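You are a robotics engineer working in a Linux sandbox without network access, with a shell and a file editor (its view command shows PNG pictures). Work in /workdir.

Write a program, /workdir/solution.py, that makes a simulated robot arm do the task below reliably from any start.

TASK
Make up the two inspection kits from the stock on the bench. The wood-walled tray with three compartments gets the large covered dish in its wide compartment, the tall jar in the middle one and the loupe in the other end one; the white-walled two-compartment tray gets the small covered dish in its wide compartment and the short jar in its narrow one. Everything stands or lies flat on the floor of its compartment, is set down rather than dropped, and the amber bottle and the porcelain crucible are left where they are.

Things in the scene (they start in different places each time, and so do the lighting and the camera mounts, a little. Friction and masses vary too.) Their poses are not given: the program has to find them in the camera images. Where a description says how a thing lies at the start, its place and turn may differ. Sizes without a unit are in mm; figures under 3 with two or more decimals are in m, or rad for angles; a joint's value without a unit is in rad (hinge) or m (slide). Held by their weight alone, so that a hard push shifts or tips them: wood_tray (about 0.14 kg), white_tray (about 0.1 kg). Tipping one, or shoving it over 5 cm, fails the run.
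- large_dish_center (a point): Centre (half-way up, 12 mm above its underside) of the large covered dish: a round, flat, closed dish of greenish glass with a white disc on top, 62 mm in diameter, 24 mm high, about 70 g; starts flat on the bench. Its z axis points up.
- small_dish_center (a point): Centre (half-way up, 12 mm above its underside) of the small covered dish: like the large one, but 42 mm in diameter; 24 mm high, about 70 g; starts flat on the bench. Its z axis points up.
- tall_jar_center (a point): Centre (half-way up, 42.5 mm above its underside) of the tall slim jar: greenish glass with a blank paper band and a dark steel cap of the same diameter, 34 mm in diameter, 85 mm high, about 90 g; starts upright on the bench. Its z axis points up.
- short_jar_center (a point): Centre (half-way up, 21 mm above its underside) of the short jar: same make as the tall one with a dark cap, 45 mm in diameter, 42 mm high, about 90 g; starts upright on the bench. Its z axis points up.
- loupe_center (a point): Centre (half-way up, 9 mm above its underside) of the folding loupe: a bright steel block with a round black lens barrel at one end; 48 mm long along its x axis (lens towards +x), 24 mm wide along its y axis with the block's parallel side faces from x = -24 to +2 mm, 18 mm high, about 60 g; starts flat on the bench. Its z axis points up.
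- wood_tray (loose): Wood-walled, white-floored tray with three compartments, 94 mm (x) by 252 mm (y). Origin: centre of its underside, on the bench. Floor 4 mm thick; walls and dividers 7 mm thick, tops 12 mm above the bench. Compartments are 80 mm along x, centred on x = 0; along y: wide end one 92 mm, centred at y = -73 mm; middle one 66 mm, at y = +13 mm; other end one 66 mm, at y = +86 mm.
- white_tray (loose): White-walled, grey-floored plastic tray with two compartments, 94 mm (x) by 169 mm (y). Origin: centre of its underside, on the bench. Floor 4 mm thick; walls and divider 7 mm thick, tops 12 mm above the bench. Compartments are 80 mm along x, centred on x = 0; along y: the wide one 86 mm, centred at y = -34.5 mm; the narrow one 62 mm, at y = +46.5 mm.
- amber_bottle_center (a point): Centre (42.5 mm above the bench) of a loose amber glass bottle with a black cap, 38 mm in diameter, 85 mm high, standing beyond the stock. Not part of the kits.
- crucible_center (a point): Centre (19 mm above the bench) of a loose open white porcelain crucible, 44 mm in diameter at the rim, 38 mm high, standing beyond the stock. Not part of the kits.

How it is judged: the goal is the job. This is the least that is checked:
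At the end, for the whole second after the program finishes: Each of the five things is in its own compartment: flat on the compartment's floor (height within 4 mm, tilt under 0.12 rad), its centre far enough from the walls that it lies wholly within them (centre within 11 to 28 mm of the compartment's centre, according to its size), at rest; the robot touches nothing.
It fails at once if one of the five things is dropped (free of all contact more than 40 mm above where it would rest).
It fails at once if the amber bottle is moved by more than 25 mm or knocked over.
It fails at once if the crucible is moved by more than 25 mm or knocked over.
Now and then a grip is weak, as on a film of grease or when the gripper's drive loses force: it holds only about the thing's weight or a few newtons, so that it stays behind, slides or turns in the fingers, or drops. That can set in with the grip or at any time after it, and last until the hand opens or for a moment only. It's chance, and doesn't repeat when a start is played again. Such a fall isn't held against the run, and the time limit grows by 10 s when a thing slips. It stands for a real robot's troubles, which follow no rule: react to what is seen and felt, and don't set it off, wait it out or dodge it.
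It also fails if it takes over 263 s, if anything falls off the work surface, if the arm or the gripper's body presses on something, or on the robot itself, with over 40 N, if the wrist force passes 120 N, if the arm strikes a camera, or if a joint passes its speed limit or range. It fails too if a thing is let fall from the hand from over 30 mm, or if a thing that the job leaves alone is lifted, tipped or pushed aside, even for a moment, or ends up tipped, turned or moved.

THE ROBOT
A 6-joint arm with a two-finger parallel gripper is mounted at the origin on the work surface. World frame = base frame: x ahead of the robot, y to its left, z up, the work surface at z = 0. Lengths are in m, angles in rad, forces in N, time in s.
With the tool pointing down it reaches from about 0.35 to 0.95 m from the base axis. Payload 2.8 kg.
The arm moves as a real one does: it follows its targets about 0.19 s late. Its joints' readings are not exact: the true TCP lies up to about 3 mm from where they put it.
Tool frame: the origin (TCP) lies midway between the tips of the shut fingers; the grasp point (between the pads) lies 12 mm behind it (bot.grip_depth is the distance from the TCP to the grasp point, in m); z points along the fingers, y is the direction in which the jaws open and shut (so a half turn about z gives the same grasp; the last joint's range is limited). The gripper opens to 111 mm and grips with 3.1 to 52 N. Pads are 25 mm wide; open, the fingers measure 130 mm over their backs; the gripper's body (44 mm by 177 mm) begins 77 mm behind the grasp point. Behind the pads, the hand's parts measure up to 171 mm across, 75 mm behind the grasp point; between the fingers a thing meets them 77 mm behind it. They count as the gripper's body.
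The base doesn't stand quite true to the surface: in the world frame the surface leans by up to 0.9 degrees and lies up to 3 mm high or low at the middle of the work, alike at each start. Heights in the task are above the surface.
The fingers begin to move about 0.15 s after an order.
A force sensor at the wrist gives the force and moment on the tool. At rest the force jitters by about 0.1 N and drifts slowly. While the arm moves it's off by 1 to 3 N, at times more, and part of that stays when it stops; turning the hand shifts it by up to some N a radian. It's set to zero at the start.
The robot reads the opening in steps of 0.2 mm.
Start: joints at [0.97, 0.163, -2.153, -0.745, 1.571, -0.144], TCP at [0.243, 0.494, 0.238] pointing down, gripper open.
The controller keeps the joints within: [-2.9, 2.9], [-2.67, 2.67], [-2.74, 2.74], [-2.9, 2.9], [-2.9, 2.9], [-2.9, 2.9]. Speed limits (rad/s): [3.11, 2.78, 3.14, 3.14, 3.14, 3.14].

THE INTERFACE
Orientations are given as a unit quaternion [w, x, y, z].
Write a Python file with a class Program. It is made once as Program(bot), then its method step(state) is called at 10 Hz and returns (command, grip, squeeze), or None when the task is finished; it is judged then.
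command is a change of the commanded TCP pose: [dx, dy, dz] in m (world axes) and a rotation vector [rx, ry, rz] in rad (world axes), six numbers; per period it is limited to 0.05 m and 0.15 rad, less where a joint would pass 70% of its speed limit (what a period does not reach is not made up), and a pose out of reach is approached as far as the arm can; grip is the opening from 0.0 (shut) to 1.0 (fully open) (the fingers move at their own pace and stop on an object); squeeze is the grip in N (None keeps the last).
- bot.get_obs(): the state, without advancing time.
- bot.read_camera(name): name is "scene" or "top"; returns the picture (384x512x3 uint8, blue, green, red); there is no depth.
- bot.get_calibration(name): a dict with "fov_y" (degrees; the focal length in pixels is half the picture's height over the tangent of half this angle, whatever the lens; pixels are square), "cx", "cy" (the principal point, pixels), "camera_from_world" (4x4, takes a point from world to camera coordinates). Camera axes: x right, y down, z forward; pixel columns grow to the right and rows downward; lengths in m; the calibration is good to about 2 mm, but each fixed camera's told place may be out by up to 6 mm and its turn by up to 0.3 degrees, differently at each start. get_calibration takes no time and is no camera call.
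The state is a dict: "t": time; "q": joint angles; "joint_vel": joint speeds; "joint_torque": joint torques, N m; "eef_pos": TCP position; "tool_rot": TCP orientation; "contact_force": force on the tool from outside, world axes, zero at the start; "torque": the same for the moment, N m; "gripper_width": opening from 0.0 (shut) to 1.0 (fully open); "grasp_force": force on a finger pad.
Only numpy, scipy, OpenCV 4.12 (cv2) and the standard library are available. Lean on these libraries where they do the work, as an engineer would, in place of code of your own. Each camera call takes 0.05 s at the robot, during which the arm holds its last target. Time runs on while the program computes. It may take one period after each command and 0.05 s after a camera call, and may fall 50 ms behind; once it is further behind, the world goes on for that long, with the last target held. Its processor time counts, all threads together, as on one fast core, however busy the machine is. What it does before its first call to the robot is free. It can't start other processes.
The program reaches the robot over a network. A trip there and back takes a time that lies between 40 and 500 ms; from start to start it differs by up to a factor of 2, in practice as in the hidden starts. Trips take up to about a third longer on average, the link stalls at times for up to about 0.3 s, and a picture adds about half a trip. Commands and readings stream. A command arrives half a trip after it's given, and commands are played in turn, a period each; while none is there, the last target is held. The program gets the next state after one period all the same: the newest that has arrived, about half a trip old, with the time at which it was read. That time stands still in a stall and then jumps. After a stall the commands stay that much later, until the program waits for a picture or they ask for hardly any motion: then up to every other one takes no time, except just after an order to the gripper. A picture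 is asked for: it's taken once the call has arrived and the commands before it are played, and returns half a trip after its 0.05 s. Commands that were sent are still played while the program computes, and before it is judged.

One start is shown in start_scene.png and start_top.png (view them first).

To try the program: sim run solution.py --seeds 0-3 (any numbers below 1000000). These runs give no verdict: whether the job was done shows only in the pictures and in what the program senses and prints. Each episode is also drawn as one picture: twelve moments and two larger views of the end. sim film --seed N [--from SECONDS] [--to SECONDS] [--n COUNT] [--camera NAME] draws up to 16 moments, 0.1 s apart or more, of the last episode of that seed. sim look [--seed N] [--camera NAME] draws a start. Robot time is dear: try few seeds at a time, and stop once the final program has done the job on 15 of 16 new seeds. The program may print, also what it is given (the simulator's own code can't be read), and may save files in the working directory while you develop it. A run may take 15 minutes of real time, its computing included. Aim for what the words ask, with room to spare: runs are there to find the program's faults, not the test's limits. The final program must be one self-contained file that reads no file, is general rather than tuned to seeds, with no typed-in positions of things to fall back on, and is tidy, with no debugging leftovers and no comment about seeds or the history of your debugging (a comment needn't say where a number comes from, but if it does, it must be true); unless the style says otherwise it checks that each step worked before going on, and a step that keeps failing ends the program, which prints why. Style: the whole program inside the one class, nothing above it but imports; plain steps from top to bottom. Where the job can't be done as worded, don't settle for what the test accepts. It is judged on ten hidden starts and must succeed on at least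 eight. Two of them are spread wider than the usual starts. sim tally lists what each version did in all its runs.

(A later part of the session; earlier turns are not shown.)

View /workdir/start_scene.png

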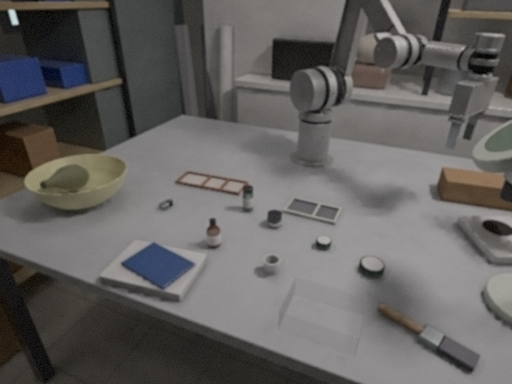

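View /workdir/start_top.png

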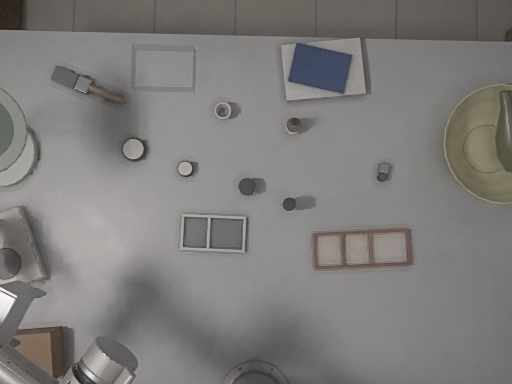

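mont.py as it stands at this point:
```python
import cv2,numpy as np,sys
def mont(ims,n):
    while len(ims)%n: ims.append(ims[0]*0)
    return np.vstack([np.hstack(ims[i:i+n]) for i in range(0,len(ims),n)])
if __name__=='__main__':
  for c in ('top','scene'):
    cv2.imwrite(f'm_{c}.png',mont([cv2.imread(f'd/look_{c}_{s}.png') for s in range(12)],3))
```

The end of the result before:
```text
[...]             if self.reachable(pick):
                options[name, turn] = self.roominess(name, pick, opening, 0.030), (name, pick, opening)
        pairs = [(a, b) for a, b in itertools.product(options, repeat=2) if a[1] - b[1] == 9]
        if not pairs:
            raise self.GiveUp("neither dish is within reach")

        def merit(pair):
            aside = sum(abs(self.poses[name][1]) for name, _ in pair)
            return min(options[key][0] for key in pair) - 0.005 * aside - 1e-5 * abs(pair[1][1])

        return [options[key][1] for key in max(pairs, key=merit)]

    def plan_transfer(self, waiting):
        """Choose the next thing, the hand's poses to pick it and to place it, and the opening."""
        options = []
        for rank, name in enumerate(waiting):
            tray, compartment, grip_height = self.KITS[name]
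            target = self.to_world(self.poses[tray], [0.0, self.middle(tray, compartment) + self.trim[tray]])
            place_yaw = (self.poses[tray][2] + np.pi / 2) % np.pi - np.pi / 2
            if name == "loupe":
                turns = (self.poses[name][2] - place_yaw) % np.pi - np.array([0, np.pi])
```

```bash
cd /workdir; sed -i 's/a\[-1\]\[2\]/a[0][2]/' wrap.txt; sed -n 300,830p solution.py; awk 'length>120{print FILENAME": "FNR}' solution.py
```

```text
                turns = (self.poses[name][2] - place_yaw) % np.pi - np.array([0, np.pi])
            else:
                turns = np.radians(np.arange(-120, 121, 10))
            spares = (0.024, 0.016) if self.scores[name] > self.SURE_MATCH else (0.055, 0.036, 0.020)
            rest = self.rest_height(name)
            usual = rest + grip_height
            for turn, tips in itertools.product(turns, {usual, max(usual, self.WALL_TOP + 0.002)}):
                # Close to the base, the elbow's range only lets a leaning hand reach.
                for pitch in (0.0, 0.1, -0.1, 0.2, -0.2, 0.3, -0.3, 0.4, -0.4):
                    pick = self.pick_pose(name, place_yaw + turn, pitch, tips)
                    in_hand = self.to_local(pick[[0, 1, 3]], self.poses[name][:2])
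                    place = np.r_[self.to_world(np.r_[target, place_yaw], -in_hand), 0.0, place_yaw, pitch]
                    place = self.at_height(place, self.height(pick) - rest + self.FLOOR)
                    if self.reachable(np.array([self.raised(end, rise) for end in (pick, place)
                                                for rise in (0.0, 0.04, 0.08)])).all():
                        break
                else:
                    continue
                for spare in spares:
                    opening = self.SIZES[name][0] + spare
                    room = self.roominess(name, pick, opening, 0.020)
                    merit = (room + 6 * min(room, 0.008) - 0.8 * (spares[0] - spare) - 4 * (tips - usual)
                             - 0.001 * abs(turn) - 0.01 * abs(pitch) - 0.015 * rank)
                    if room > 0.001:
                        options.append((merit, name, pick, place, opening))
        if not options:
            raise self.GiveUp(f"no clear grasp within reach for: {', '.join(waiting)}")
        return max(options, key=lambda option: option[0])[1:]

    def plan_standing_up(self):
        """Choose a leaning grasp on the fallen tall jar, and a free spot where a quarter turn stands it up.

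        If the hand cannot lean towards the cap, the jar is only laid on such a spot, its cap away from the base."""
        name = "tall jar"
        pose, (width, length) = self.poses[name], self.SIZES[name]
        opening = width + 0.018
        # Either half of the jar may be propped on a tray's wall.
        halves = [self.to_world(pose, np.linspace([0, 0], [end * length / 2, 0], 20)) for end in (-1, 1)]
        foot, cap = (self.WALL_TOP if self.wall_gap(half).min() < 0 else self.ground(half[-1]) for half in halves)
        axis_height, slope = (foot + cap + width) / 2, (cap - foot) / length

        picks = []
        for lean, half_turns in itertools.product(np.radians([45, 35, 25, 15, 0, -15]), (-2, -1, 0, 1)):
            side = -1 if half_turns % 2 else 1
            usual = axis_height - 0.012
            for tips in {usual, max(usual, self.WALL_TOP + 0.002)}:
                pick = self.pick_pose(name, pose[2] % (2 * np.pi) + np.pi * half_turns, side * lean, tips)
                room = self.roominess(name, pick, opening, 0.008)
                if room > 0.002:
                    picks.append((room - 0.4 * (tips - usual) + 0.004 * lean - 0.0002 * abs(pick[3]), side, pick))

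        spots = self.cells[::16, ::16].reshape(-1, 2)
        gaps = [self.gap(other, spots) for other in self.poses if other != name] + [self.clutter_gap(spots)]
        spots = spots[(np.min(gaps, axis=0) > 0.07) & (abs(np.linalg.norm(spots, axis=1) - 0.56) < 0.12)]
        spots = spots[np.argsort(np.linalg.norm(spots - pose[:2], axis=1))[:40]]
        for _, side, pick in sorted(picks, key=lambda option: -option[0]):
            lifted = self.at_height(pick, self.TURNING_HEIGHT)
            if not self.can_go(self.upright_over(pick), self.at_height(pick, self.TRAVEL_HEIGHT), pick, lifted):
                continue
            for spot, turn in itertools.product(spots, sorted(np.radians(np.arange(-180, 181, 30)), key=abs)):
                if side * pick[4] > 0:
                    pitch, height = pick[4] - side * (np.pi / 2 - slope), length / 2
                elif np.cos(pose[2] + turn - np.arctan2(spot[1], spot[0])) > 0.5:
                    pitch, height = pick[4] + side * slope, self.height(pick) - axis_height + width / 2 + 0.002
                else:
                    continue
                place = self.at_height(np.r_[spot, 0.0, pick[3] + turn, pitch], height)
                if (self.can_go(lifted, self.at_height(place, self.TURNING_HEIGHT), place,
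                                self.at_height(place, self.TRAVEL_HEIGHT), self.upright_over(place))
                        and self.roominess(name, place, opening, 0.025) >= 0.025):
                    return name, pick, place, opening
        raise self.GiveUp("the tall jar lies where the hand cannot stand it up")

    def pick_pose(self, name, yaw, pitch, tips):
        """The hand's pose on a thing, with the lowest corner of its pads at the height `tips`."""
        spot = self.to_world(self.poses[name], [self.LOUPE_GRIP_X if name == "loupe" else 0.0, 0.0])
        return self.at_height(np.r_[spot, 0.0, yaw, pitch], tips + self.HALF_PAD * abs(np.sin(pitch)))

    def roominess(self, name, hand, opening, plenty):
        """The hand's least distance from other things, up to `plenty`; it counts for less near clutter."""
        def slab(half_width, across, behind_tips):
            return list(itertools.product(np.linspace(-half_width, half_width, 3), np.r_[across, -across], behind_tips))

        fingers = slab(self.HALF_PAD, np.linspace(self.SIZES[name][0] / 2, opening / 2 + self.FINGER, 5),
                       np.linspace(0, 0.075, 6))
        body = slab(0.022, np.linspace(0.009, 0.089, 5), (0.0865, 0.125, 0.165))
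        wrist = slab(0.045, np.array([0.015, 0.045]), (0.19, 0.24, 0.29))
        turn = Rotation.from_euler("ZY", hand[3:])
        x, y, z = (hand[:3] + turn.apply(fingers + body + wrist)).T
        spots, heights = np.c_[x, y], z - self.bench(x, y)
        gaps = [self.wall_gap(spots[heights < self.WALL_TOP + 0.0012])]
        for other, (_, tall) in self.SIZES.items():
            if other != name:
                gaps.append(self.gap(other, spots[heights < tall + 0.005]))
        clutter = self.clutter_gap(spots[heights < 0.12]).min()
        return np.concatenate(gaps).min(initial=plenty) * np.interp(clutter, [-0.06, 0.0, 0.02], [0.3, 0.6, 1.0])

    def plan_carry(self, name, pick, place):
        """A curve that keeps the thing low, where a fall does least harm, and away from the other things.

        Where there is no way between them, it goes over them."""
        def bends(lengths):
            turns = np.radians(np.arange(0, 360, 30))
            return [np.zeros(2)] + [length * np.array([np.cos(a), np.sin(a)]) for length in lengths for a in turns]

        start, end = pick[:2], place[:2]
        controls = np.array([(start, start + a, end + b, end)
                             for a in bends((0.08, 0.18, 0.32)) for b in bends((0.1, 0.25))])
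        u = np.linspace(0, 1, 50)
        curves = np.stack([(1 - u) ** 3, 3 * u * (1 - u) ** 2, 3 * u ** 2 * (1 - u), u ** 3], axis=1) @ controls
        strides = np.linalg.norm(np.diff(curves, axis=1, prepend=curves[:, :1]), axis=2) + 1e-9
        progress = strides.cumsum(axis=1) / strides.sum(axis=1, keepdims=True)
        grip_height = self.height(place) - self.FLOOR
        z = self.bench(curves[..., 0], curves[..., 1]) + grip_height + self.LOW_CARRY
        yaw = pick[3] + (place[3] - pick[3]) * (1 - np.cos(np.pi * progress)) / 2
        paths = np.dstack([curves, z, yaw, np.full_like(z, pick[4])])

        # Three discs cover the load and the two fingers.
        half = self.SIZES[name][0] / 2
        discs = [(self.to_world(paths[..., [0, 1, 3]], [0.0, y]), radius) for y, radius in
                 ((0.0, 0.031 if name == "loupe" else half), (half + 0.003, 0.014), (-half - 0.003, 0.014))]
        gaps = np.min([self.gap(other, spots) - radius
                       for other in self.SIZES if other != name for spots, radius in discs], axis=0)
        over_tray = np.min([self.gap(tray, curves) for tray in self.TRAYS], axis=0) < half
        near_clutter = np.clip(1 - (self.clutter_gap(curves) - half) / 0.07, 0, None)
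        near_things = np.clip(1 - gaps / 0.05, 0, None)
        cost = (strides * (1 + 2 * over_tray + 10 * near_clutter ** 2 + 20 * near_things ** 2)).sum(axis=1)

        low = self.reachable(paths).all(axis=1) & (gaps.min(axis=1) >= min(0.009, gaps[0, [0, -1]].min() - 0.001))
        if low.any():
            return paths[low][cost[low].argmin()]
        paths[..., 2] += self.HIGH_CARRY - self.LOW_CARRY
        return paths[np.argmin(cost + 100 * (~self.reachable(paths)).sum(axis=1))]

    def reachable(self, hands):
        """Whether hand poses keep the joints within their ranges, and the forearm clear of the base and the bench."""
        shoulder_height, side_offset, wrist_link, tool_length = 0.2974, 0.0791, 0.2192, 0.2319
        yaw, pitch = hands[..., 3], hands[..., 4]
        up = np.stack([np.sin(pitch) * np.cos(yaw), np.sin(pitch) * np.sin(yaw), np.cos(pitch)], axis=-1)
        x, y, z = np.moveaxis(hands[..., :3] + tool_length * up, -1, 0)
        out = np.sqrt(np.maximum(x ** 2 + y ** 2 - side_offset ** 2, 0))
        twist = yaw - np.arctan2(y, x) + np.arctan2(side_offset, out)
        lean = np.arctan(np.tan(pitch) * np.cos(twist))
        last_joint = np.arctan2(np.sin(twist) * np.cos(pitch), np.cos(twist))
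        forearm_out, forearm_z = out - wrist_link * np.cos(lean), z + wrist_link * np.sin(lean)
        span = np.hypot(forearm_out, forearm_z - shoulder_height)
        return ((span > 0.174) & (span < 0.74) & (forearm_out > 0.155) & (forearm_z > 0.15)
                & (abs(twist) < np.pi) & (abs(last_joint) < 2.75) & (abs(np.sin(pitch) * np.sin(twist)) < 0.8))

    def can_go(self, *hands):
        return all(self.reachable(self.arc(start, goal)).all() for start, goal in zip(hands, hands[1:]))

    @staticmethod
    def arc(start, goal):
        """Hand poses from one to another, swinging round the base rather than cutting past it."""
        ends = [np.r_[np.hypot(*hand[:2]), np.arctan2(hand[1], hand[0]), hand[2:]] for hand in (start, goal)]
        radius, angle, *rest = np.linspace(*ends, 50).T
        return np.column_stack([radius * np.cos(angle), radius * np.sin(angle), *rest])

    # ------------------------------------------------------------------ moving

    def move(self, goal, speed, stop=lambda: False):
        yield from self.follow(self.arc(self.hand, goal), speed, stop)

    def follow(self, path, speed, stop=lambda: False):
        """Run along hand poses at a mean speed, starting and ending gently."""
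        strides = np.diff(path, axis=0)
        times = np.maximum(np.linalg.norm(strides[:, :3], axis=1) / speed, np.linalg.norm(strides[:, 3:], axis=1) / 0.7)
        times = np.r_[0, times.cumsum()]
        count = max(3, int(np.ceil(times[-1] / 0.1)))
        for share in (1 - np.cos(np.pi * np.arange(1, count + 1) / count)) / 2:
            if stop():
                return
            yield self.command(np.array([np.interp(share * times[-1], times, column) for column in path.T]))

    def arrive(self):
        """Wait for the arm to reach its target; make up for any motion that the controller has cut."""
        def there():
            return np.linalg.norm(self.state["eef_pos"] - goal[:3]) < 0.003 and abs(self.state["joint_vel"]).max() < 0.04

        goal = self.hand.copy()
        for _ in range(3):
            if (yield from self.wait_until(there, 3.0)):
                return
            self.hand = self.measured_hand()
            if np.linalg.norm(self.state["contact_force"]) > 25:
                yield from self.move(self.raised(self.hand, 0.015), 0.03)
                raise self.GiveUp("something blocks the hand")
            yield from self.move(goal, 0.03)
        raise self.GiveUp("the arm does not reach its target")

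    def wait(self, seconds):
        yield from self.wait_until(lambda: False, seconds)

    def wait_until(self, done, seconds):
        for _ in range(round(seconds / 0.1)):
            if done():
                break
            yield self.command(self.hand)
        return done()

    def command(self, hand):
        now, then = (Rotation.from_euler("ZYX", [pose[3], pose[4], np.pi]) for pose in (self.hand, hand))
        change = np.r_[hand[:3] - self.hand[:3], (then * now.inv()).as_rotvec()]
        self.hand = hand
        return change, self.opening / self.FULL_OPENING, self.squeeze

    def measured_hand(self):
        yaw, pitch, _ = Rotation.from_quat(np.roll(self.state["tool_rot"], -1)).as_euler("ZYX")
        return np.r_[self.state["eef_pos"], yaw, pitch]

    def width(self):
        return self.state["gripper_width"] * self.FULL_OPENING

    def is_empty(self):
        return self.width() < 0.005

    # ------------------------------------------------------------------ seeing

    def make_models(self):
        """Describe each thing by pairs of points (a, b) whose shades are compared in the picture.

        A group is (test, weight, a, b). The first group also serves for the coarse search."""
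        def ring(radius, z, x=0.0):
            turn = np.linspace(0, 2 * np.pi, 36, endpoint=False)
            return np.c_[x + radius * np.cos(turn), radius * np.sin(turn), np.full(36, z)] / 1000

        def block(grow):
            sides = [(x, side * (12 + grow), 17) for x in np.linspace(-21, -1, 7) for side in (-1, 1)]
            end = [(-24 - grow, y, 17) for y in np.linspace(-9, 9, 6)]
            return np.array(sides + end) / 1000

        def grid(xs, ys):
            return np.array([(x, y, 22) for x in xs for y in ys]) / 1000

        def walls(ends, inset):
            points = []
            for low, high in zip(ends, ends[1:]):
                along = np.linspace(low + 0.012, high - 0.012, 6)
                points += [(side * (0.0435 - inset), y, 0.012) for y in along for side in (-1, 1)]
                points += [(x, y, 0.012) for x in np.linspace(-0.032, 0.032, 7) for y in (low + inset, high - inset)]
            return np.array(points)

        def dish(disc):
            return [("brighter", 2, ring(disc - 2, 24), ring(disc + 1.3, 24)),
                    ("brighter", 1, ring(disc + 9, 24), ring(disc + 1.3, 24)),
                    ("alike", 1, ring(disc - 4, 24), ring(4, 24))]

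        def jar(radius, top, band):
            return [("brighter", 2, ring(radius + 2, top), ring(radius - 1.5, top)),
                    ("edge", 5, ring(radius + 1.5, top), ring(radius - 1.5, top)),
                    ("brighter", 2, ring(radius + 0.8, band), ring(radius - 2.5, band)),
                    ("brighter", 1, ring(radius + 0.5, band), ring(radius + 3.5, band)),
                    ("brighter", 1, ring(radius + 12, top), ring(radius - 1, top - 10)),
                    ("alike", 1, ring(radius - 5, top), ring(3, top)),
                    ("same hue", 1, ring(radius / 2, top), ring(radius + 12, top))]

        wood, white = self.TRAYS["wood tray"], self.TRAYS["white tray"]
        lens = 1000 * self.LENS_X
        across, glass = np.linspace(-12, 12, 5), (-38, -34, -30, 12, 17, 22)
        return {
            "wood tray": [("redder", 1, walls(wood, 0), walls(wood, 0.008)),
                          ("redder", 1, walls(wood, 0), walls(wood, -0.008))],
            "white tray": [("brighter", 1, walls(white, 0), walls(white, 0.006)),
                           ("brighter", 1, walls(white, 0), walls(white, -0.006))],
            "large dish": dish(27.5),
            "small dish": dish(18.5),
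            "tall jar": jar(17, 85, 50),
            "fallen jar": [("brighter", 2, grid((-18, -21, 2, -1), across), grid((-33, -30, 11, 14), across)),
                           ("brighter", 2, grid(glass, (-21, 21)), grid(glass, (-13.5, 13.5))),
                           ("brighter", 1, grid((-46.5, 46.5), across), grid((-39, 39), across)),
                           ("redder", 2, grid(np.linspace(-20, 1, 6), across), grid(glass, across))],
            "short jar": jar(22.5, 42, 22),
            "crucible": [("brighter", 1, ring(20, 38), ring(14, 38)),
                         ("brighter", 2, ring(20, 38), ring(24.5, 38)),
                         ("brighter", 1, ring(20, 38), ring(6, 5))],
            "bottle": [("redder", 3, ring(14, 58), ring(26, 58)),
                       ("brighter", 1, ring(11, 85), ring(6, 85)),
                       ("edge", 1, ring(9.5, 85), ring(7, 85)),
                       ("brighter", 1, ring(23, 55), ring(16, 55))],
            "loupe": [("brighter", 3, ring(14.5, 18, lens), ring(10.5, 18, lens)),
                      ("brighter", 1, ring(6, 18, lens), ring(10.5, 18, lens)),
                      ("alike", 1, ring(6, 18, lens), ring(-3, 18, lens)),
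                      ("brighter", 1, block(-2), block(1.5)),
                      ("edge", 2, block(-1.5), block(1)),
                      ("brighter", 1, ring(8, 17, -11), ring(9, 18, lens))],
        }

    def take_picture(self):
        """Keep the top view as log brightness and redness, which the lighting only shifts."""
        picture = cv2.resize(self.bot.read_camera("top"), None, fx=2, fy=2, interpolation=cv2.INTER_CUBIC)
        blue, green, red = cv2.split(np.log(picture.astype(np.float32) + 8))
        self.bright = (blue + green + red) / 3
        self.red = 3 * cv2.GaussianBlur(red - green, (0, 0), 1.2)

    def pixels(self, x, y, height):
        """Column and row, in the twice enlarged top view, of points that lie a height above the bench."""
        x, y = x - self.camera_shift[0], y - self.camera_shift[1]
        z = self.bench(x, y) + height
        u, v, depth = (row[0] * x + row[1] * y + row[2] * z + row[3] for row in self.camera["camera_from_world"][:3])
        focal = 192 / np.tan(np.radians(self.camera["fov_y"]) / 2)
        return (np.float32(2 * (focal * u / depth + self.camera["cx"]) + 0.5),
                np.float32(2 * (focal * v / depth + self.camera["cy"]) + 0.5))

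    def sample(self, image, x, y, height):
        return cv2.remap(image, *self.pixels(x, y, height), cv2.INTER_LINEAR, borderMode=cv2.BORDER_REPLICATE)

    def tray_corners(self, tray):
        """The pixels of four corners just outside a tray."""
        half = np.array([self.HALF_INSIDE + self.HALF_WALL, self.TRAYS[tray][-1]]) + 0.014
        corners = self.to_world(self.poses[tray], half * [(1, 1), (1, -1), (-1, -1), (-1, 1)])
        return np.column_stack(self.pixels(*corners.T, self.WALL_TOP))

    def note_empty_trays(self):
        """Keep what each empty tray adds to the picture of the bare bench."""
        for tray in self.TRAYS:
            corners = self.tray_corners(tray)
            mask = cv2.fillConvexPoly(np.zeros(self.bright.shape, np.uint8), np.int32(corners), 1)
            look = [image - cv2.inpaint(image, mask, 3, cv2.INPAINT_NS) for image in (self.bright, self.red)]
            self.empty_trays[tray] = corners, np.dstack(look)

    def erase_trays(self):
        """Take the trays out of the picture, so that their walls cannot pass for the edges of things."""
        for tray, (corners, look) in self.empty_trays.items():
            now = self.tray_corners(tray)
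            if abs(now - corners).max() > 1:
                look = cv2.warpAffine(look, cv2.getAffineTransform(corners[:3], now[:3]), look.shape[::-1])
            self.bright, self.red = self.bright - look[..., 0], self.red - look[..., 1]

    def from_above(self, image, height):
        return self.sample(image, self.cells[..., 0], self.cells[..., 1], height)

    def shades(self, image, poses, points):
        spots = self.to_world(poses[:, None], points)
        return self.sample(image, spots[..., 0], spots[..., 1], points[:, 2])

    def match(self, name, poses):
        """How well the picture shows the thing at each pose (x, y, yaw); 1 at best."""
        total = 0.0
        for test, weight, *pair in self.models[name]:
            image = self.red if test in ("redder", "same hue") else self.bright
            a, b = (self.shades(image, poses, points) for points in pair)
            if test in ("alike", "same hue"):
                votes = 1 - 2 * np.tanh(abs(a - b) / 0.2)
            elif test == "edge":
                middle, across = (pair[0] + pair[1]) / 2, np.cross(pair[0] - pair[1], [0, 0, 0.5])
                along = self.shades(image, poses, middle + across) - self.shades(image, poses, middle - across)
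                votes = ((a - b) ** 2 - 2 * along ** 2) / ((a - b) ** 2 + 2 * along ** 2 + 0.15 ** 2)
            else:
                votes = np.tanh((a - b) / 0.25)
            total += weight * votes.mean(axis=1)
        return total / sum(group[1] for group in self.models[name])

    def refine(self, name, poses):
        """Climb from each pose to its best match; return the best pose of all and its match."""
        lever = 0.1 if name in self.TRAYS else 0.02 if name in ("loupe", "fallen jar") else np.inf
        moves = np.unique((np.indices((3, 3, 3)).reshape(3, -1).T - 1) / [1, 1, lever], axis=0)
        poses = np.array(poses)
        for stride in (0.002, 0.002, 0.002, 0.001, 0.001, 0.0005, 0.00025):
            trials = poses[:, None] + stride * moves
            scores = self.match(name, trials.reshape(-1, 3)).reshape(len(poses), -1)
            poses = trials[np.arange(len(poses)), scores.argmax(axis=1)]
        return poses[scores.max(axis=1).argmax()], scores.max()

    def search(self, name, allowed):
        """Find the thing among the allowed cells of the bench map; return its pose and match."""
        test, _, a, b = self.models[name][0]
        view = self.from_above(self.red if test == "redder" else self.bright, a[0, 2])
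        view = np.tanh((view - cv2.GaussianBlur(view, (0, 0), 3)) / 0.15)
        pivot = np.array([self.LENS_X if name == "loupe" else 0.0, 0.0])
        half = int(np.linalg.norm(np.r_[a, b][:, :2] - pivot, axis=1).max() / self.CELL) + 1
        best, best_yaw = np.full(self.MAP_SHAPE, -np.inf), np.zeros(self.MAP_SHAPE)
        yaws = np.arange(0, 180, 2.5) if name in self.TRAYS else np.arange(0, 360, 10) if name == "fallen jar" else [0]
        for yaw in np.radians(yaws):
            kernel = np.zeros((2 * half + 1, 2 * half + 1), np.float32)
            for points, sign in ((a, 1), (b, -1)):
                spots = self.to_world(np.array([0, 0, yaw]), points[:, :2] - pivot) / self.CELL
                np.add.at(kernel, tuple(np.rint(spots).astype(int).T + half), sign)
            response = np.where(allowed, abs(cv2.filter2D(view, -1, kernel)), -np.inf)
            best_yaw[response > best] = yaw
            best = np.maximum(best, response)
        peaks = allowed & (best == ndimage.maximum_filter(best, 3))
        peaks = tuple(np.argwhere(peaks)[np.argsort(-best[peaks])[:100]].T)
        turns = 2 if name in self.TRAYS else 36 if name == "loupe" else 1
        poses = np.vstack([np.c_[self.cells[peaks], best_yaw[peaks] + 2 * np.pi * k / turns] for k in range(turns)])
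        poses[:, :2] = self.to_world(poses, -pivot)
        return self.refine(name, poses[np.argsort(-self.match(name, poses))[:30]])

    def track(self, name):
        """Whether a thing that was left alone is still seen about where it was; follows small shifts."""
        pose, score = self.refine(name, [self.poses[name]])
        if score < 0.75 * self.scores[name]:
            return False
        if score > max(self.SURE_MATCH, self.match(name, self.poses[name][None])[0] + 0.02):
            self.poses[name] = pose
        return True

    def best_fit(self, name, allowed):
        """The thing's pose and match. Only a sure match overrules where the hand has put it,
        for the short jar's cap can be the very grey of its tray's floor."""
        near = self.refine(name, [self.poses[name]]) if name in self.poses else (None, -np.inf)
        far = self.search(name, allowed) if allowed.any() else near
        if not self.put_by_hand.get(name):
            return far if far[1] > near[1] else near
        if far[1] > max(near[1] + 0.15, self.SURE_MATCH):
            return far
        return near if near[1] > self.SURE_MATCH else (self.poses[name], near[1])

    def locate(self, names, allowed):
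        """Find things, the surest first, each in the room that those already found leave.

        The jars come last, since a glinting cap can match worse than the crucible's mouth does."""
        if self.SIZES.keys() & set(names):
            for known in self.SIZES.keys() - set(names):
                allowed = allowed & (self.gap(known, self.cells) > 0.01)
        for group in ([name for name in names if "jar" not in name], [name for name in names if "jar" in name]):
            found = {}
            while group:
                found = {name: found.get(name) or self.best_fit(name, allowed) for name in group}
                surest = max(group, key=lambda name: found[name][1])
                group.remove(surest)
                self.poses[surest], self.scores[surest] = found[surest]
                if self.scores[surest] < self.LEAST_MATCH and not (surest == "short jar" and self.put_by_hand[surest]):
                    raise self.GiveUp(f"the {surest} is not to be seen")
                allowed = allowed & (self.gap(surest, self.cells) > 0.015)
                found = {name: fit for name, fit in found.items() if self.gap(surest, fit[0][:2]) > 0.015}

    def map_clutter(self):
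        """Map the distance from whatever else lies about: long sharp outlines that belong to nothing known."""
        view = self.from_above(self.bright, 0.02)
        edges = ndimage.gaussian_gradient_magnitude(view, 1.0) > 0.025
        for name in self.poses:
            edges &= self.gap(name, self.cells) > 0.025
        clutter = np.zeros(self.MAP_SHAPE, np.uint8)
        for contour in cv2.findContours(edges.astype(np.uint8), cv2.RETR_EXTERNAL, cv2.CHAIN_APPROX_SIMPLE)[0]:
            if max(cv2.minAreaRect(contour)[1]) * self.CELL > 0.12:
                cv2.drawContours(clutter, [contour], -1, 1, cv2.FILLED)
        self.clutter_map = self.CELL * (ndimage.distance_transform_edt(1 - clutter)
                                        - ndimage.distance_transform_edt(clutter))

    # ---------------------------------------------------------------- geometry

    def bench(self, x, y):
        return self.BENCH[0] * x + self.BENCH[1] * y + self.BENCH[2]

    def height(self, hand):
        return hand[2] - self.bench(*hand[:2])

    def at_height(self, hand, height):
        return self.raised(hand, height - self.height(hand))

    def upright_over(self, hand):
        return self.at_height(hand * [1, 1, 1, 1, 0], self.TURNING_HEIGHT)

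    @staticmethod
    def raised(hand, rise):
        return hand + [0, 0, rise, 0, 0]

    @staticmethod
    def to_world(pose, points):
        """Take points from the frame of a pose to the world's x and y."""
        cos, sin = np.cos(pose[..., 2]), np.sin(pose[..., 2])
        x, y = np.asarray(points)[..., 0], np.asarray(points)[..., 1]
        return np.stack([pose[..., 0] + cos * x - sin * y, pose[..., 1] + sin * x + cos * y], axis=-1)

    def to_local(self, pose, points):
        return self.to_world(pose * [0, 0, -1], points - pose[..., :2])

    def outline(self, name):
        if name == "loupe":
            return self.to_world(self.poses[name], list(itertools.product(np.linspace(-0.024, 0.024, 9), (-0.012, 0.012))))
        turn = np.linspace(0, 2 * np.pi, 36)
        return self.poses[name][:2] + self.SIZES[name][0] / 2 * np.c_[np.cos(turn), np.sin(turn)]

    def gap(self, name, points):
        """Distance from points to the outline of a thing or tray, seen from above; negative inside."""
        local = self.to_local(self.poses[name], points)
        if name in self.TRAYS:
            beyond = abs(local) - [self.HALF_INSIDE + 2 * self.HALF_WALL, self.TRAYS[name][-1] + self.HALF_WALL]
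        elif name == "loupe":
            beyond = abs(local) - [0.024, 0.012]
        else:
            return np.linalg.norm(local, axis=-1) - self.SIZES[name][0] / 2
        return np.linalg.norm(np.maximum(beyond, 0), axis=-1) + np.minimum(beyond.max(axis=-1), 0)

    def middle(self, tray, compartment):
        return np.mean(self.TRAYS[tray][compartment:compartment + 2])

    def room(self, tray, compartment, points):
        """Distance from points to the nearest wall of a compartment; negative outside it."""
        x, y = np.moveaxis(self.to_local(self.poses[tray], points), -1, 0)
        low, high = self.TRAYS[tray][compartment:compartment + 2]
        return np.minimum(self.HALF_INSIDE - abs(x), np.minimum(y - low, high - y) - self.HALF_WALL)

    def wall_gap(self, points):
        """Distance from points, inside the trays or outside, to the nearest wall."""
        inside = [self.room(tray, compartment, points) for tray, compartment, _ in self.KITS.values()]
        return np.max([np.min([self.gap(tray, points) for tray in self.TRAYS], axis=0), *inside], axis=0)

    def clutter_gap(self, points):
        cells = np.moveaxis((points - self.MAP_ORIGIN) / self.CELL, -1, 0)
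        return ndimage.map_coordinates(self.clutter_map, cells, order=1, mode="nearest")

    def ground(self, point):
        return self.FLOOR if min(self.gap(tray, point) for tray in self.TRAYS) < 0 else 0.0

    def rest_height(self, name):
        """Height of the middle of a thing's underside: propped on a wall, on a tray's floor or on the bench."""
        ground = self.ground(self.poses[name][:2])
        return (ground + self.WALL_TOP) / 2 if self.wall_gap(self.outline(name)).min() < -0.002 else ground
solution.py: 478
solution.py: 770
```

```bash
cd /workdir; python3 - <<'E'
s=open('solution.py').read()
def rep(a,b):
    global s
    assert s.count(a)==1,a
    s=s.replace(a,b)
rep('''            return np.linalg.norm(self.state["eef_pos"] - goal[:3]) < 0.003 and abs(self.state["joint_vel"]).max() < 0.04''','''            still = abs(self.state["joint_vel"]).max() < 0.04
            return still and np.linalg.norm(self.state["eef_pos"] - goal[:3]) < 0.003''')
rep('''            return self.to_world(self.poses[name], list(itertools.product(np.linspace(-0.024, 0.024, 9), (-0.012, 0.012))))''','''            sides = [(x, y) for x in np.linspace(-0.024, 0.024, 9) for y in (-0.012, 0.012)]
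            return self.to_world(self.poses[name], sides)''')
rep('''        A group is (test, weight, a, b). The first group also serves for the coarse search."""''','''        A group is (test, weight, a, b), the test saying how a should look beside b. The first group
        also serves for the coarse search. Rings, blocks and grids are given in mm."""''')
open('solution.py','w').write(s)
E
sim run solution.py --seeds 200-203 | sed 's/(forces smoothed.*limit)//'
```

```text
seed 200: ran (142.85 s, 2.72 s of it while the program computed)
  peaks : {'wrist_N': 7.94, 'joint_speed': 0.34}
  printed:
    Both kits are made up.
seed 201: ran (141.39 s, 2.75 s of it while the program computed)
  peaks : {'wrist_N': 7.56, 'joint_speed': 0.34}
  printed:
    Both kits are made up.
seed 202: ran (150.7 s, 2.75 s of it while the program computed)
  peaks : {'wrist_N': 11.79, 'joint_speed': 0.34}
  printed:
    The small dish was not felt to touch down at the expected height.
    The grip on the loupe is weak.
    The loupe was not felt to touch down at the expected height.
    Both kits are made up.
seed 203: ran (147.78 s, 2.76 s of it while the program computed)
  peaks : {'wrist_N': 14.45, 'joint_speed': 0.39}
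  printed:
    Both kits are made up.
seed 200 drawn, picture: /workdir/pics/film_29_200.png
seed 201 drawn, picture: /workdir/pics/film_29_201.png
seed 202 drawn, picture: /workdir/pics/film_29_202.png
seed 203 drawn, picture: /workdir/pics/film_29_203.png
4 run
```

```bash
cd /workdir; sim run solution.py --seeds 204-209 | sed 's/(forces smoothed.*limit)//' | grep -v drawn
cat > ends.py <<'E'
import sys,glob,cv2,numpy as np
from mont import mont
o=[]
for s in range(int(sys.argv[1]),int(sys.argv[2])+1):
    f=max(glob.glob(f'pics/film_*_{s}.png'),key=lambda f:int(f.split('_')[1]));im=cv2.imread(f)[675:,:600]
    import subprocess
    p=subprocess.check_output(f'sim look --seed {s} --camera top',shell=True,text=True).split()[-1]
    a=cv2.resize(cv2.imread(p),(600,450));c=np.hstack([a[40:350,60:540],im[40:350,60:540]]);cv2.putText(c,str(s),(2,300),0,.6,(0,0,255),2);o.append(c)
cv2.imwrite('z.png',mont(o,2))
E
python3 ends.py 200 209
```

View /workdir/z.png

```text
seed 204: ran (165.43 s, 2.79 s of it while the program computed)
  peaks : {'wrist_N': 14.47, 'joint_speed': 0.34}
  printed:
    The short jar was not felt to touch down at the expected height.
    Both kits are made up.
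seed 205: ran (174.45 s, 2.77 s of it while the program computed)
  peaks : {'wrist_N': 8.85, 'joint_speed': 0.34}
  printed:
    The grip on the small dish is weak.
    The grip on the small dish is weak.
    The small dish was not felt to touch down at the expected height.
    Both kits are made up.
seed 206: ran (167.21 s, 2.73 s of it while the program computed)
  peaks : {'wrist_N': 11.58, 'joint_speed': 0.28}
  printed:
    The loupe was not felt to touch down at the expected height.
    Both kits are made up.
seed 207: ran (139.09 s, 2.75 s of it while the program computed)
  peaks : {'wrist_N': 8.29, 'joint_speed': 0.4}
  printed:
    Both kits are made up.
seed 208: ran (158.92 s, 2.77 s of it while the program computed)
  peaks : {'wrist_N': 13.41, 'joint_speed': 0.34}
  printed:
    The grip on the large dish is weak.
    The small dish was not felt to touch down at the expected height.
    Both kits are made up.
seed 209: ran (166.82 s, 2.81 s of it while the program computed)
  peaks : {'wrist_N': 11.47, 'joint_speed': 0.37}
  printed:
    The grip on the loupe is weak.
    Both kits are made up.
6 run
```

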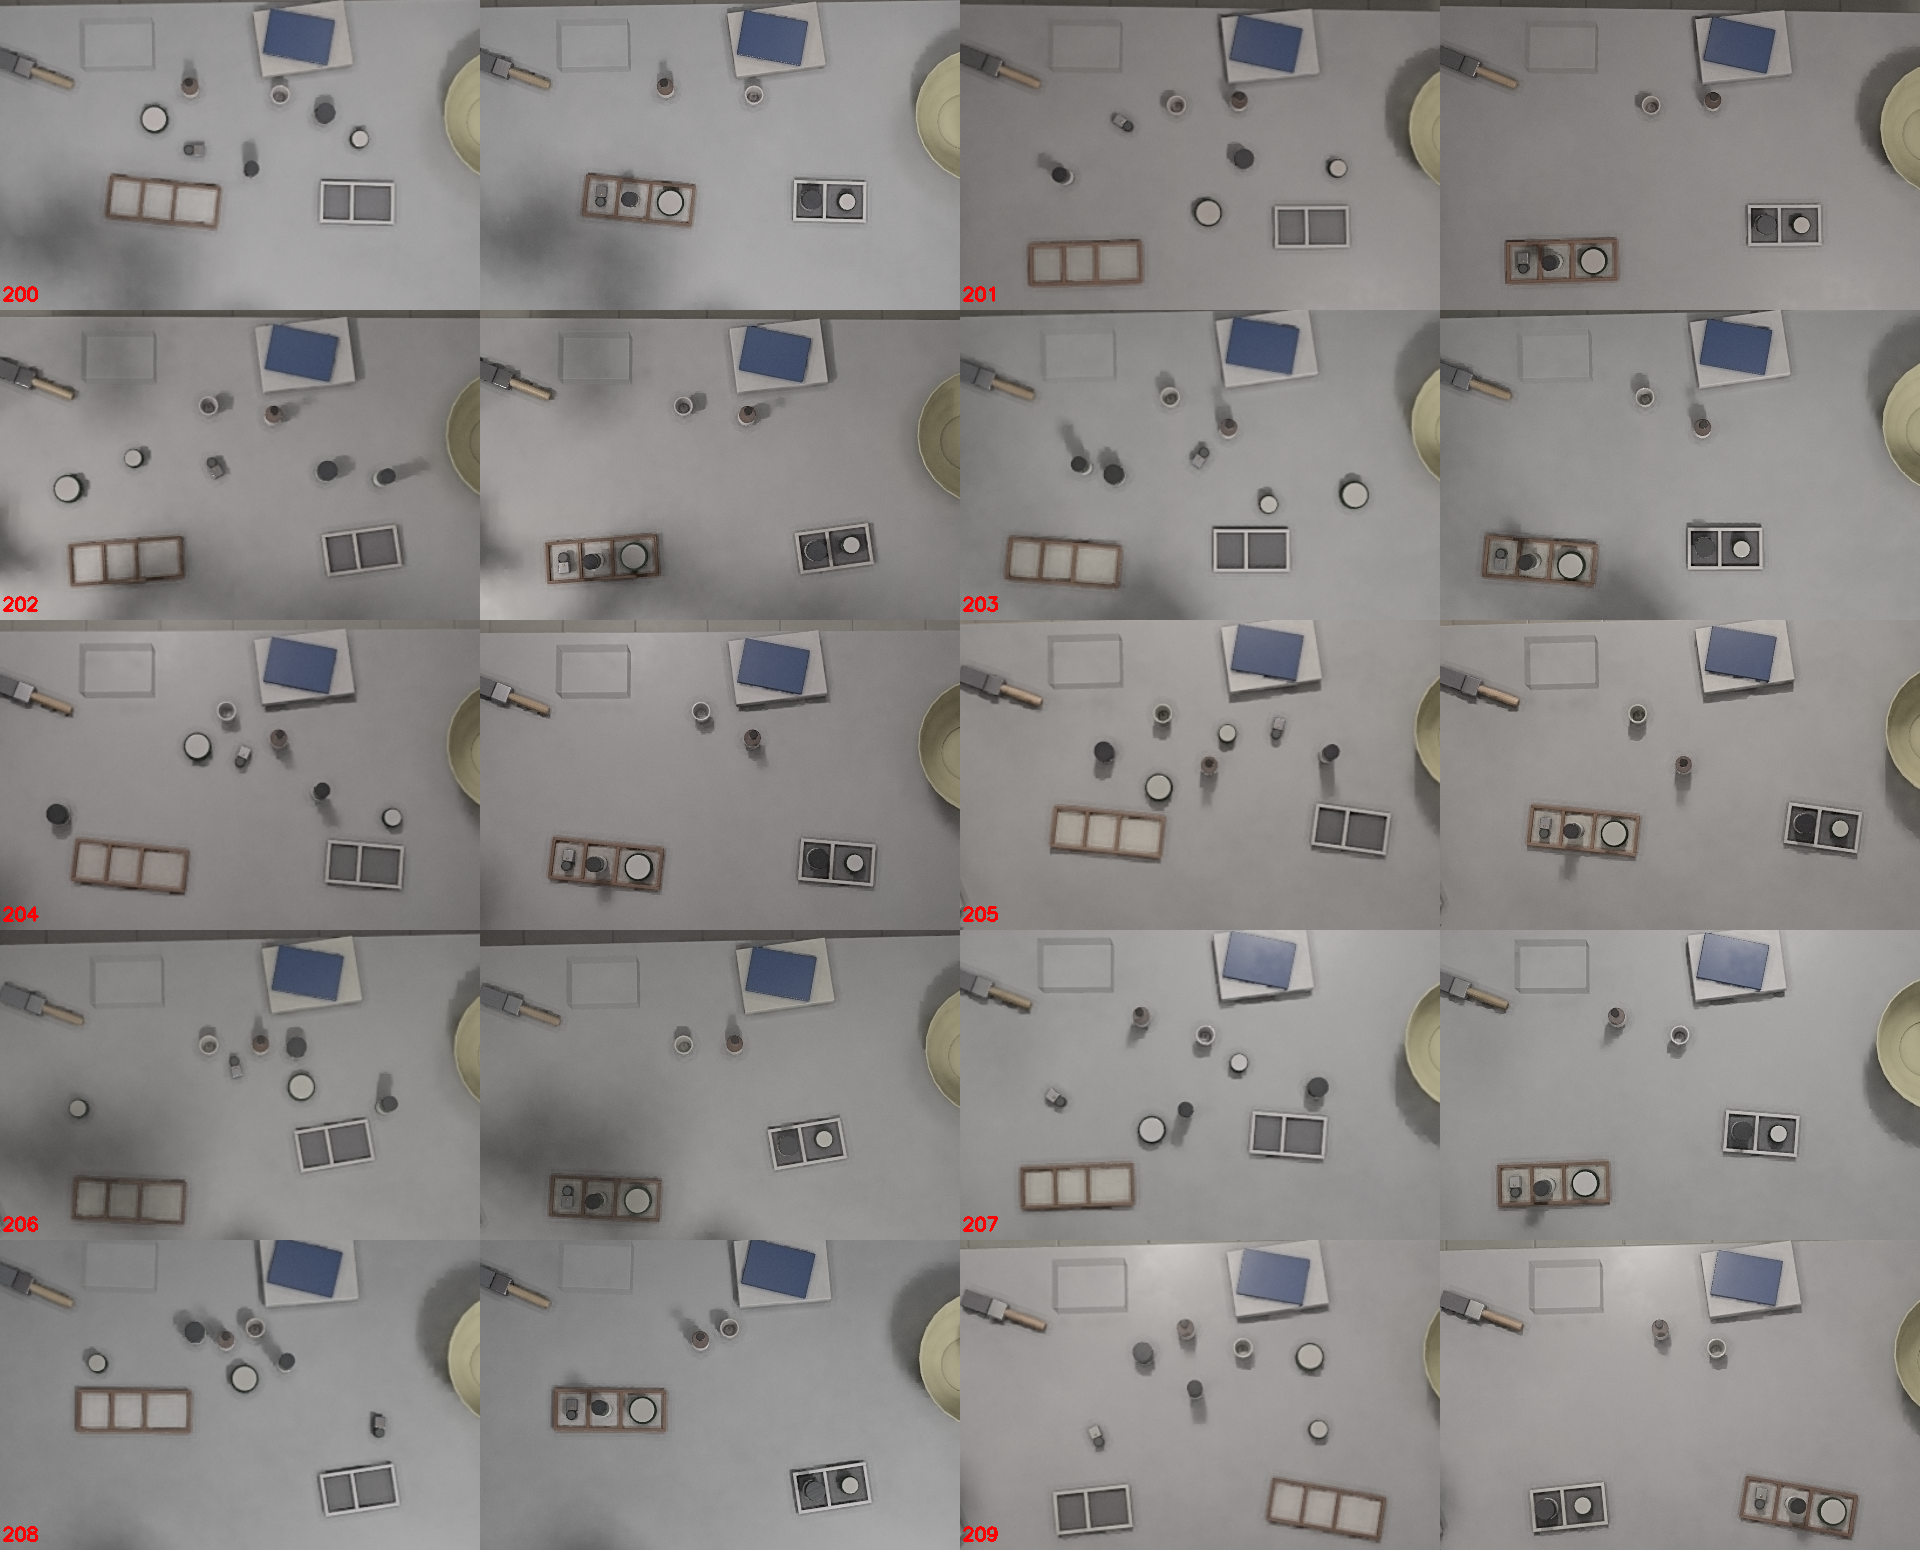

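```bash
cd /workdir; sim run solution.py --seeds 210-215 | sed 's/(forces smoothed.*limit)//' | grep -v drawn; python3 ends.py 210 215; sim tally
```

View /workdir/z.png

```text
seed 210: ran (157.82 s, 2.72 s of it while the program computed)
  peaks : {'wrist_N': 8.51, 'joint_speed': 0.33}
  printed:
    The tall jar was not felt to touch down at the expected height.
    Both kits are made up.
seed 211: ran (146.87 s, 2.78 s of it while the program computed)
  peaks : {'wrist_N': 7.18, 'joint_speed': 0.34}
  printed:
    Both kits are made up.
seed 212: ran (151.62 s, 2.77 s of it while the program computed)
  peaks : {'wrist_N': 7.56, 'joint_speed': 0.34}
  printed:
    The grip on the small dish is weak.
    Both kits are made up.
seed 213: ran (158.92 s, 2.77 s of it while the program computed)
  peaks : {'wrist_N': 13.05, 'joint_speed': 0.34}
  printed:
    The small dish was not felt to touch down at the expected height.
    Both kits are made up.
seed 214: ran (157.6 s, 2.78 s of it while the program computed)
  peaks : {'wrist_N': 8.72, 'joint_speed': 0.4}
  printed:
    The grip on the small dish is weak.
    Both kits are made up.
seed 215: ran (140.33 s, 2.69 s of it while the program computed)
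  peaks : {'wrist_N': 9.04, 'joint_speed': 0.33}
  printed:
    Both kits are made up.
6 run
version 1, probe.py: 3 runs, on seeds 0-2; peak wrist force 0 N, highest fall 0 mm, largest shift of a thing to be left alone 0 mm
version 2, probe2.py: 2 runs, on seeds 0-1; peak wrist force 112 N, highest fall 0 mm, largest shift of a thing to be left alone 0 mm
version 3, dbg.py: 8 runs, on seeds 0-7; peak wrist force 13 N, highest fall 0 mm, largest shift of a thing to be left alone 0 mm
version 4, dbg_drop.py: 3 runs, on seeds 8-10; peak wrist force 20 N, highest fall 15 mm, largest shift of a thing to be left alone 0 mm
version 5, dbg_drop.py: 3 runs, on seeds 10-12; peak wrist force 6 N, highest fall 0 mm, largest shift of a thing to be left alone 0 mm
version 6, dbg_drop.py: 3 runs, on seeds 10-12; peak wrist force 13 N, highest fall 17 mm, largest shift of a thing to be left alone 0 mm
version 7, dbg_drop.py: 2 runs, on seeds 12-13; peak wrist force 70 N, highest fall 9 mm, largest shift of a thing to be left alone 0 mm
version 8, dbg.py: 1 runs, on seeds 200; peak wrist force 4 N, highest fall 0 mm, largest shift of a thing to be left alone 0 mm
version 9, solution.py as it stands: 16 runs, on seeds 200-215; peak wrist force 14 N, highest fall 0 mm, largest shift of a thing to be left alone 0 mm
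```

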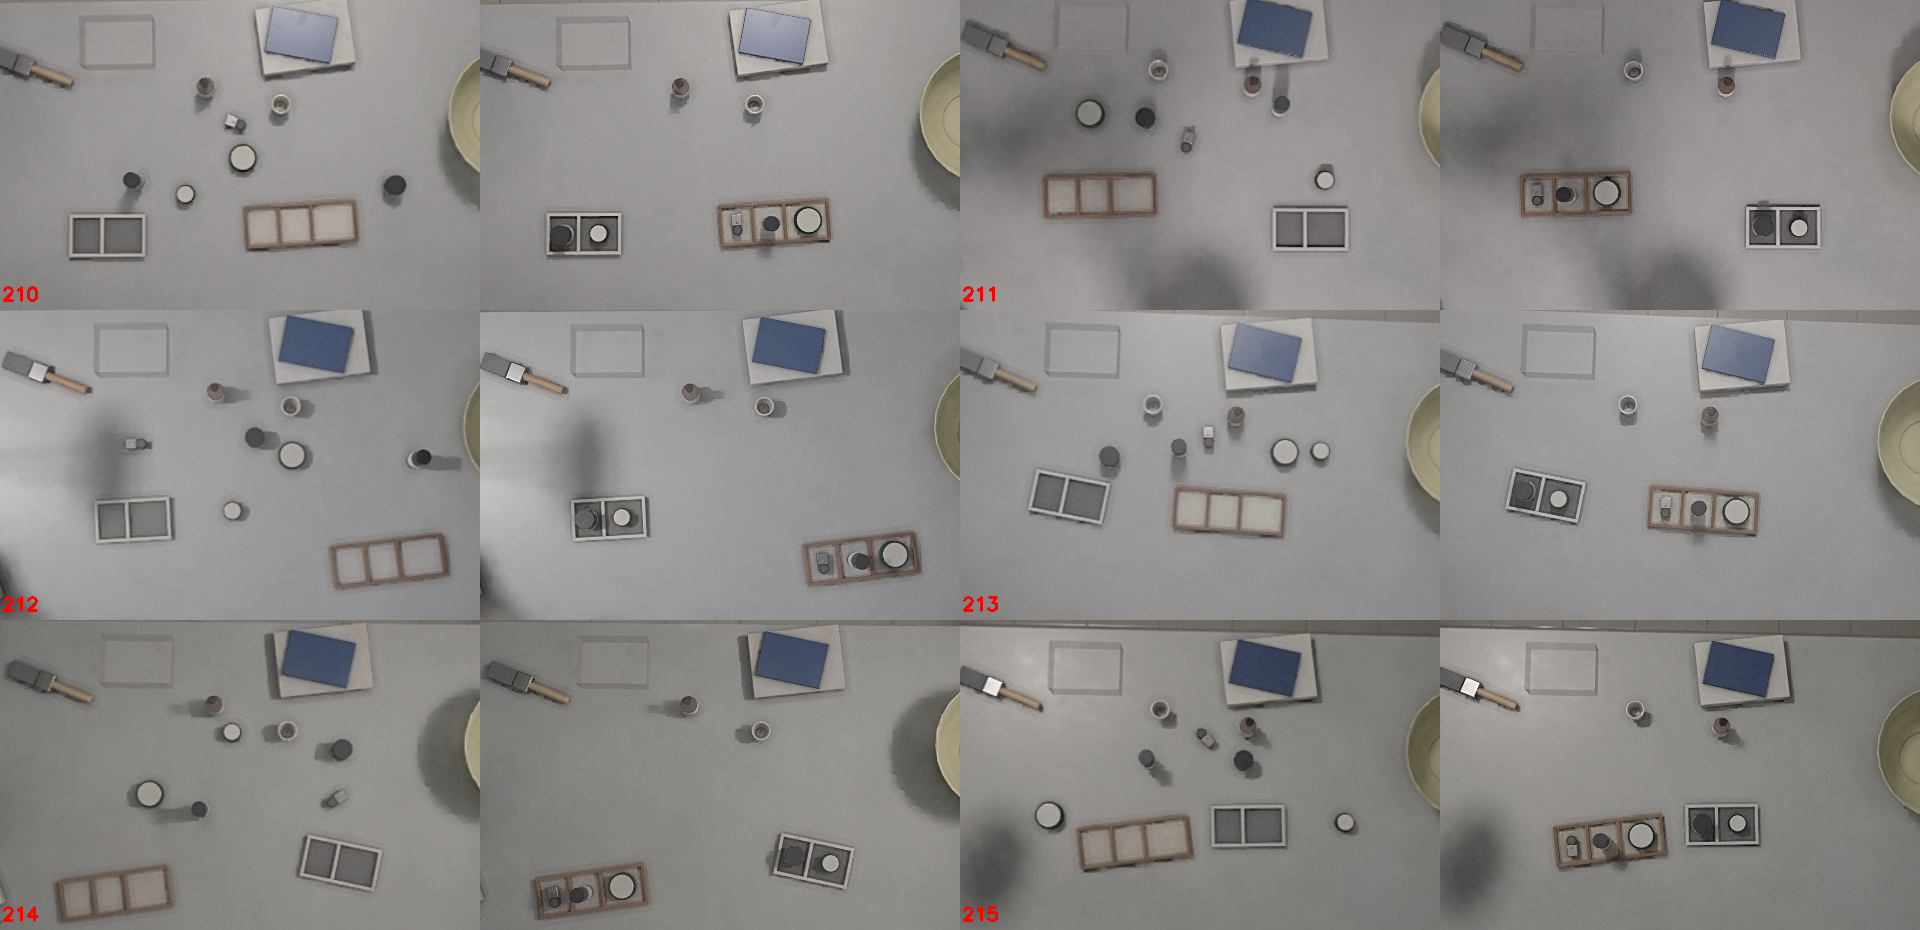

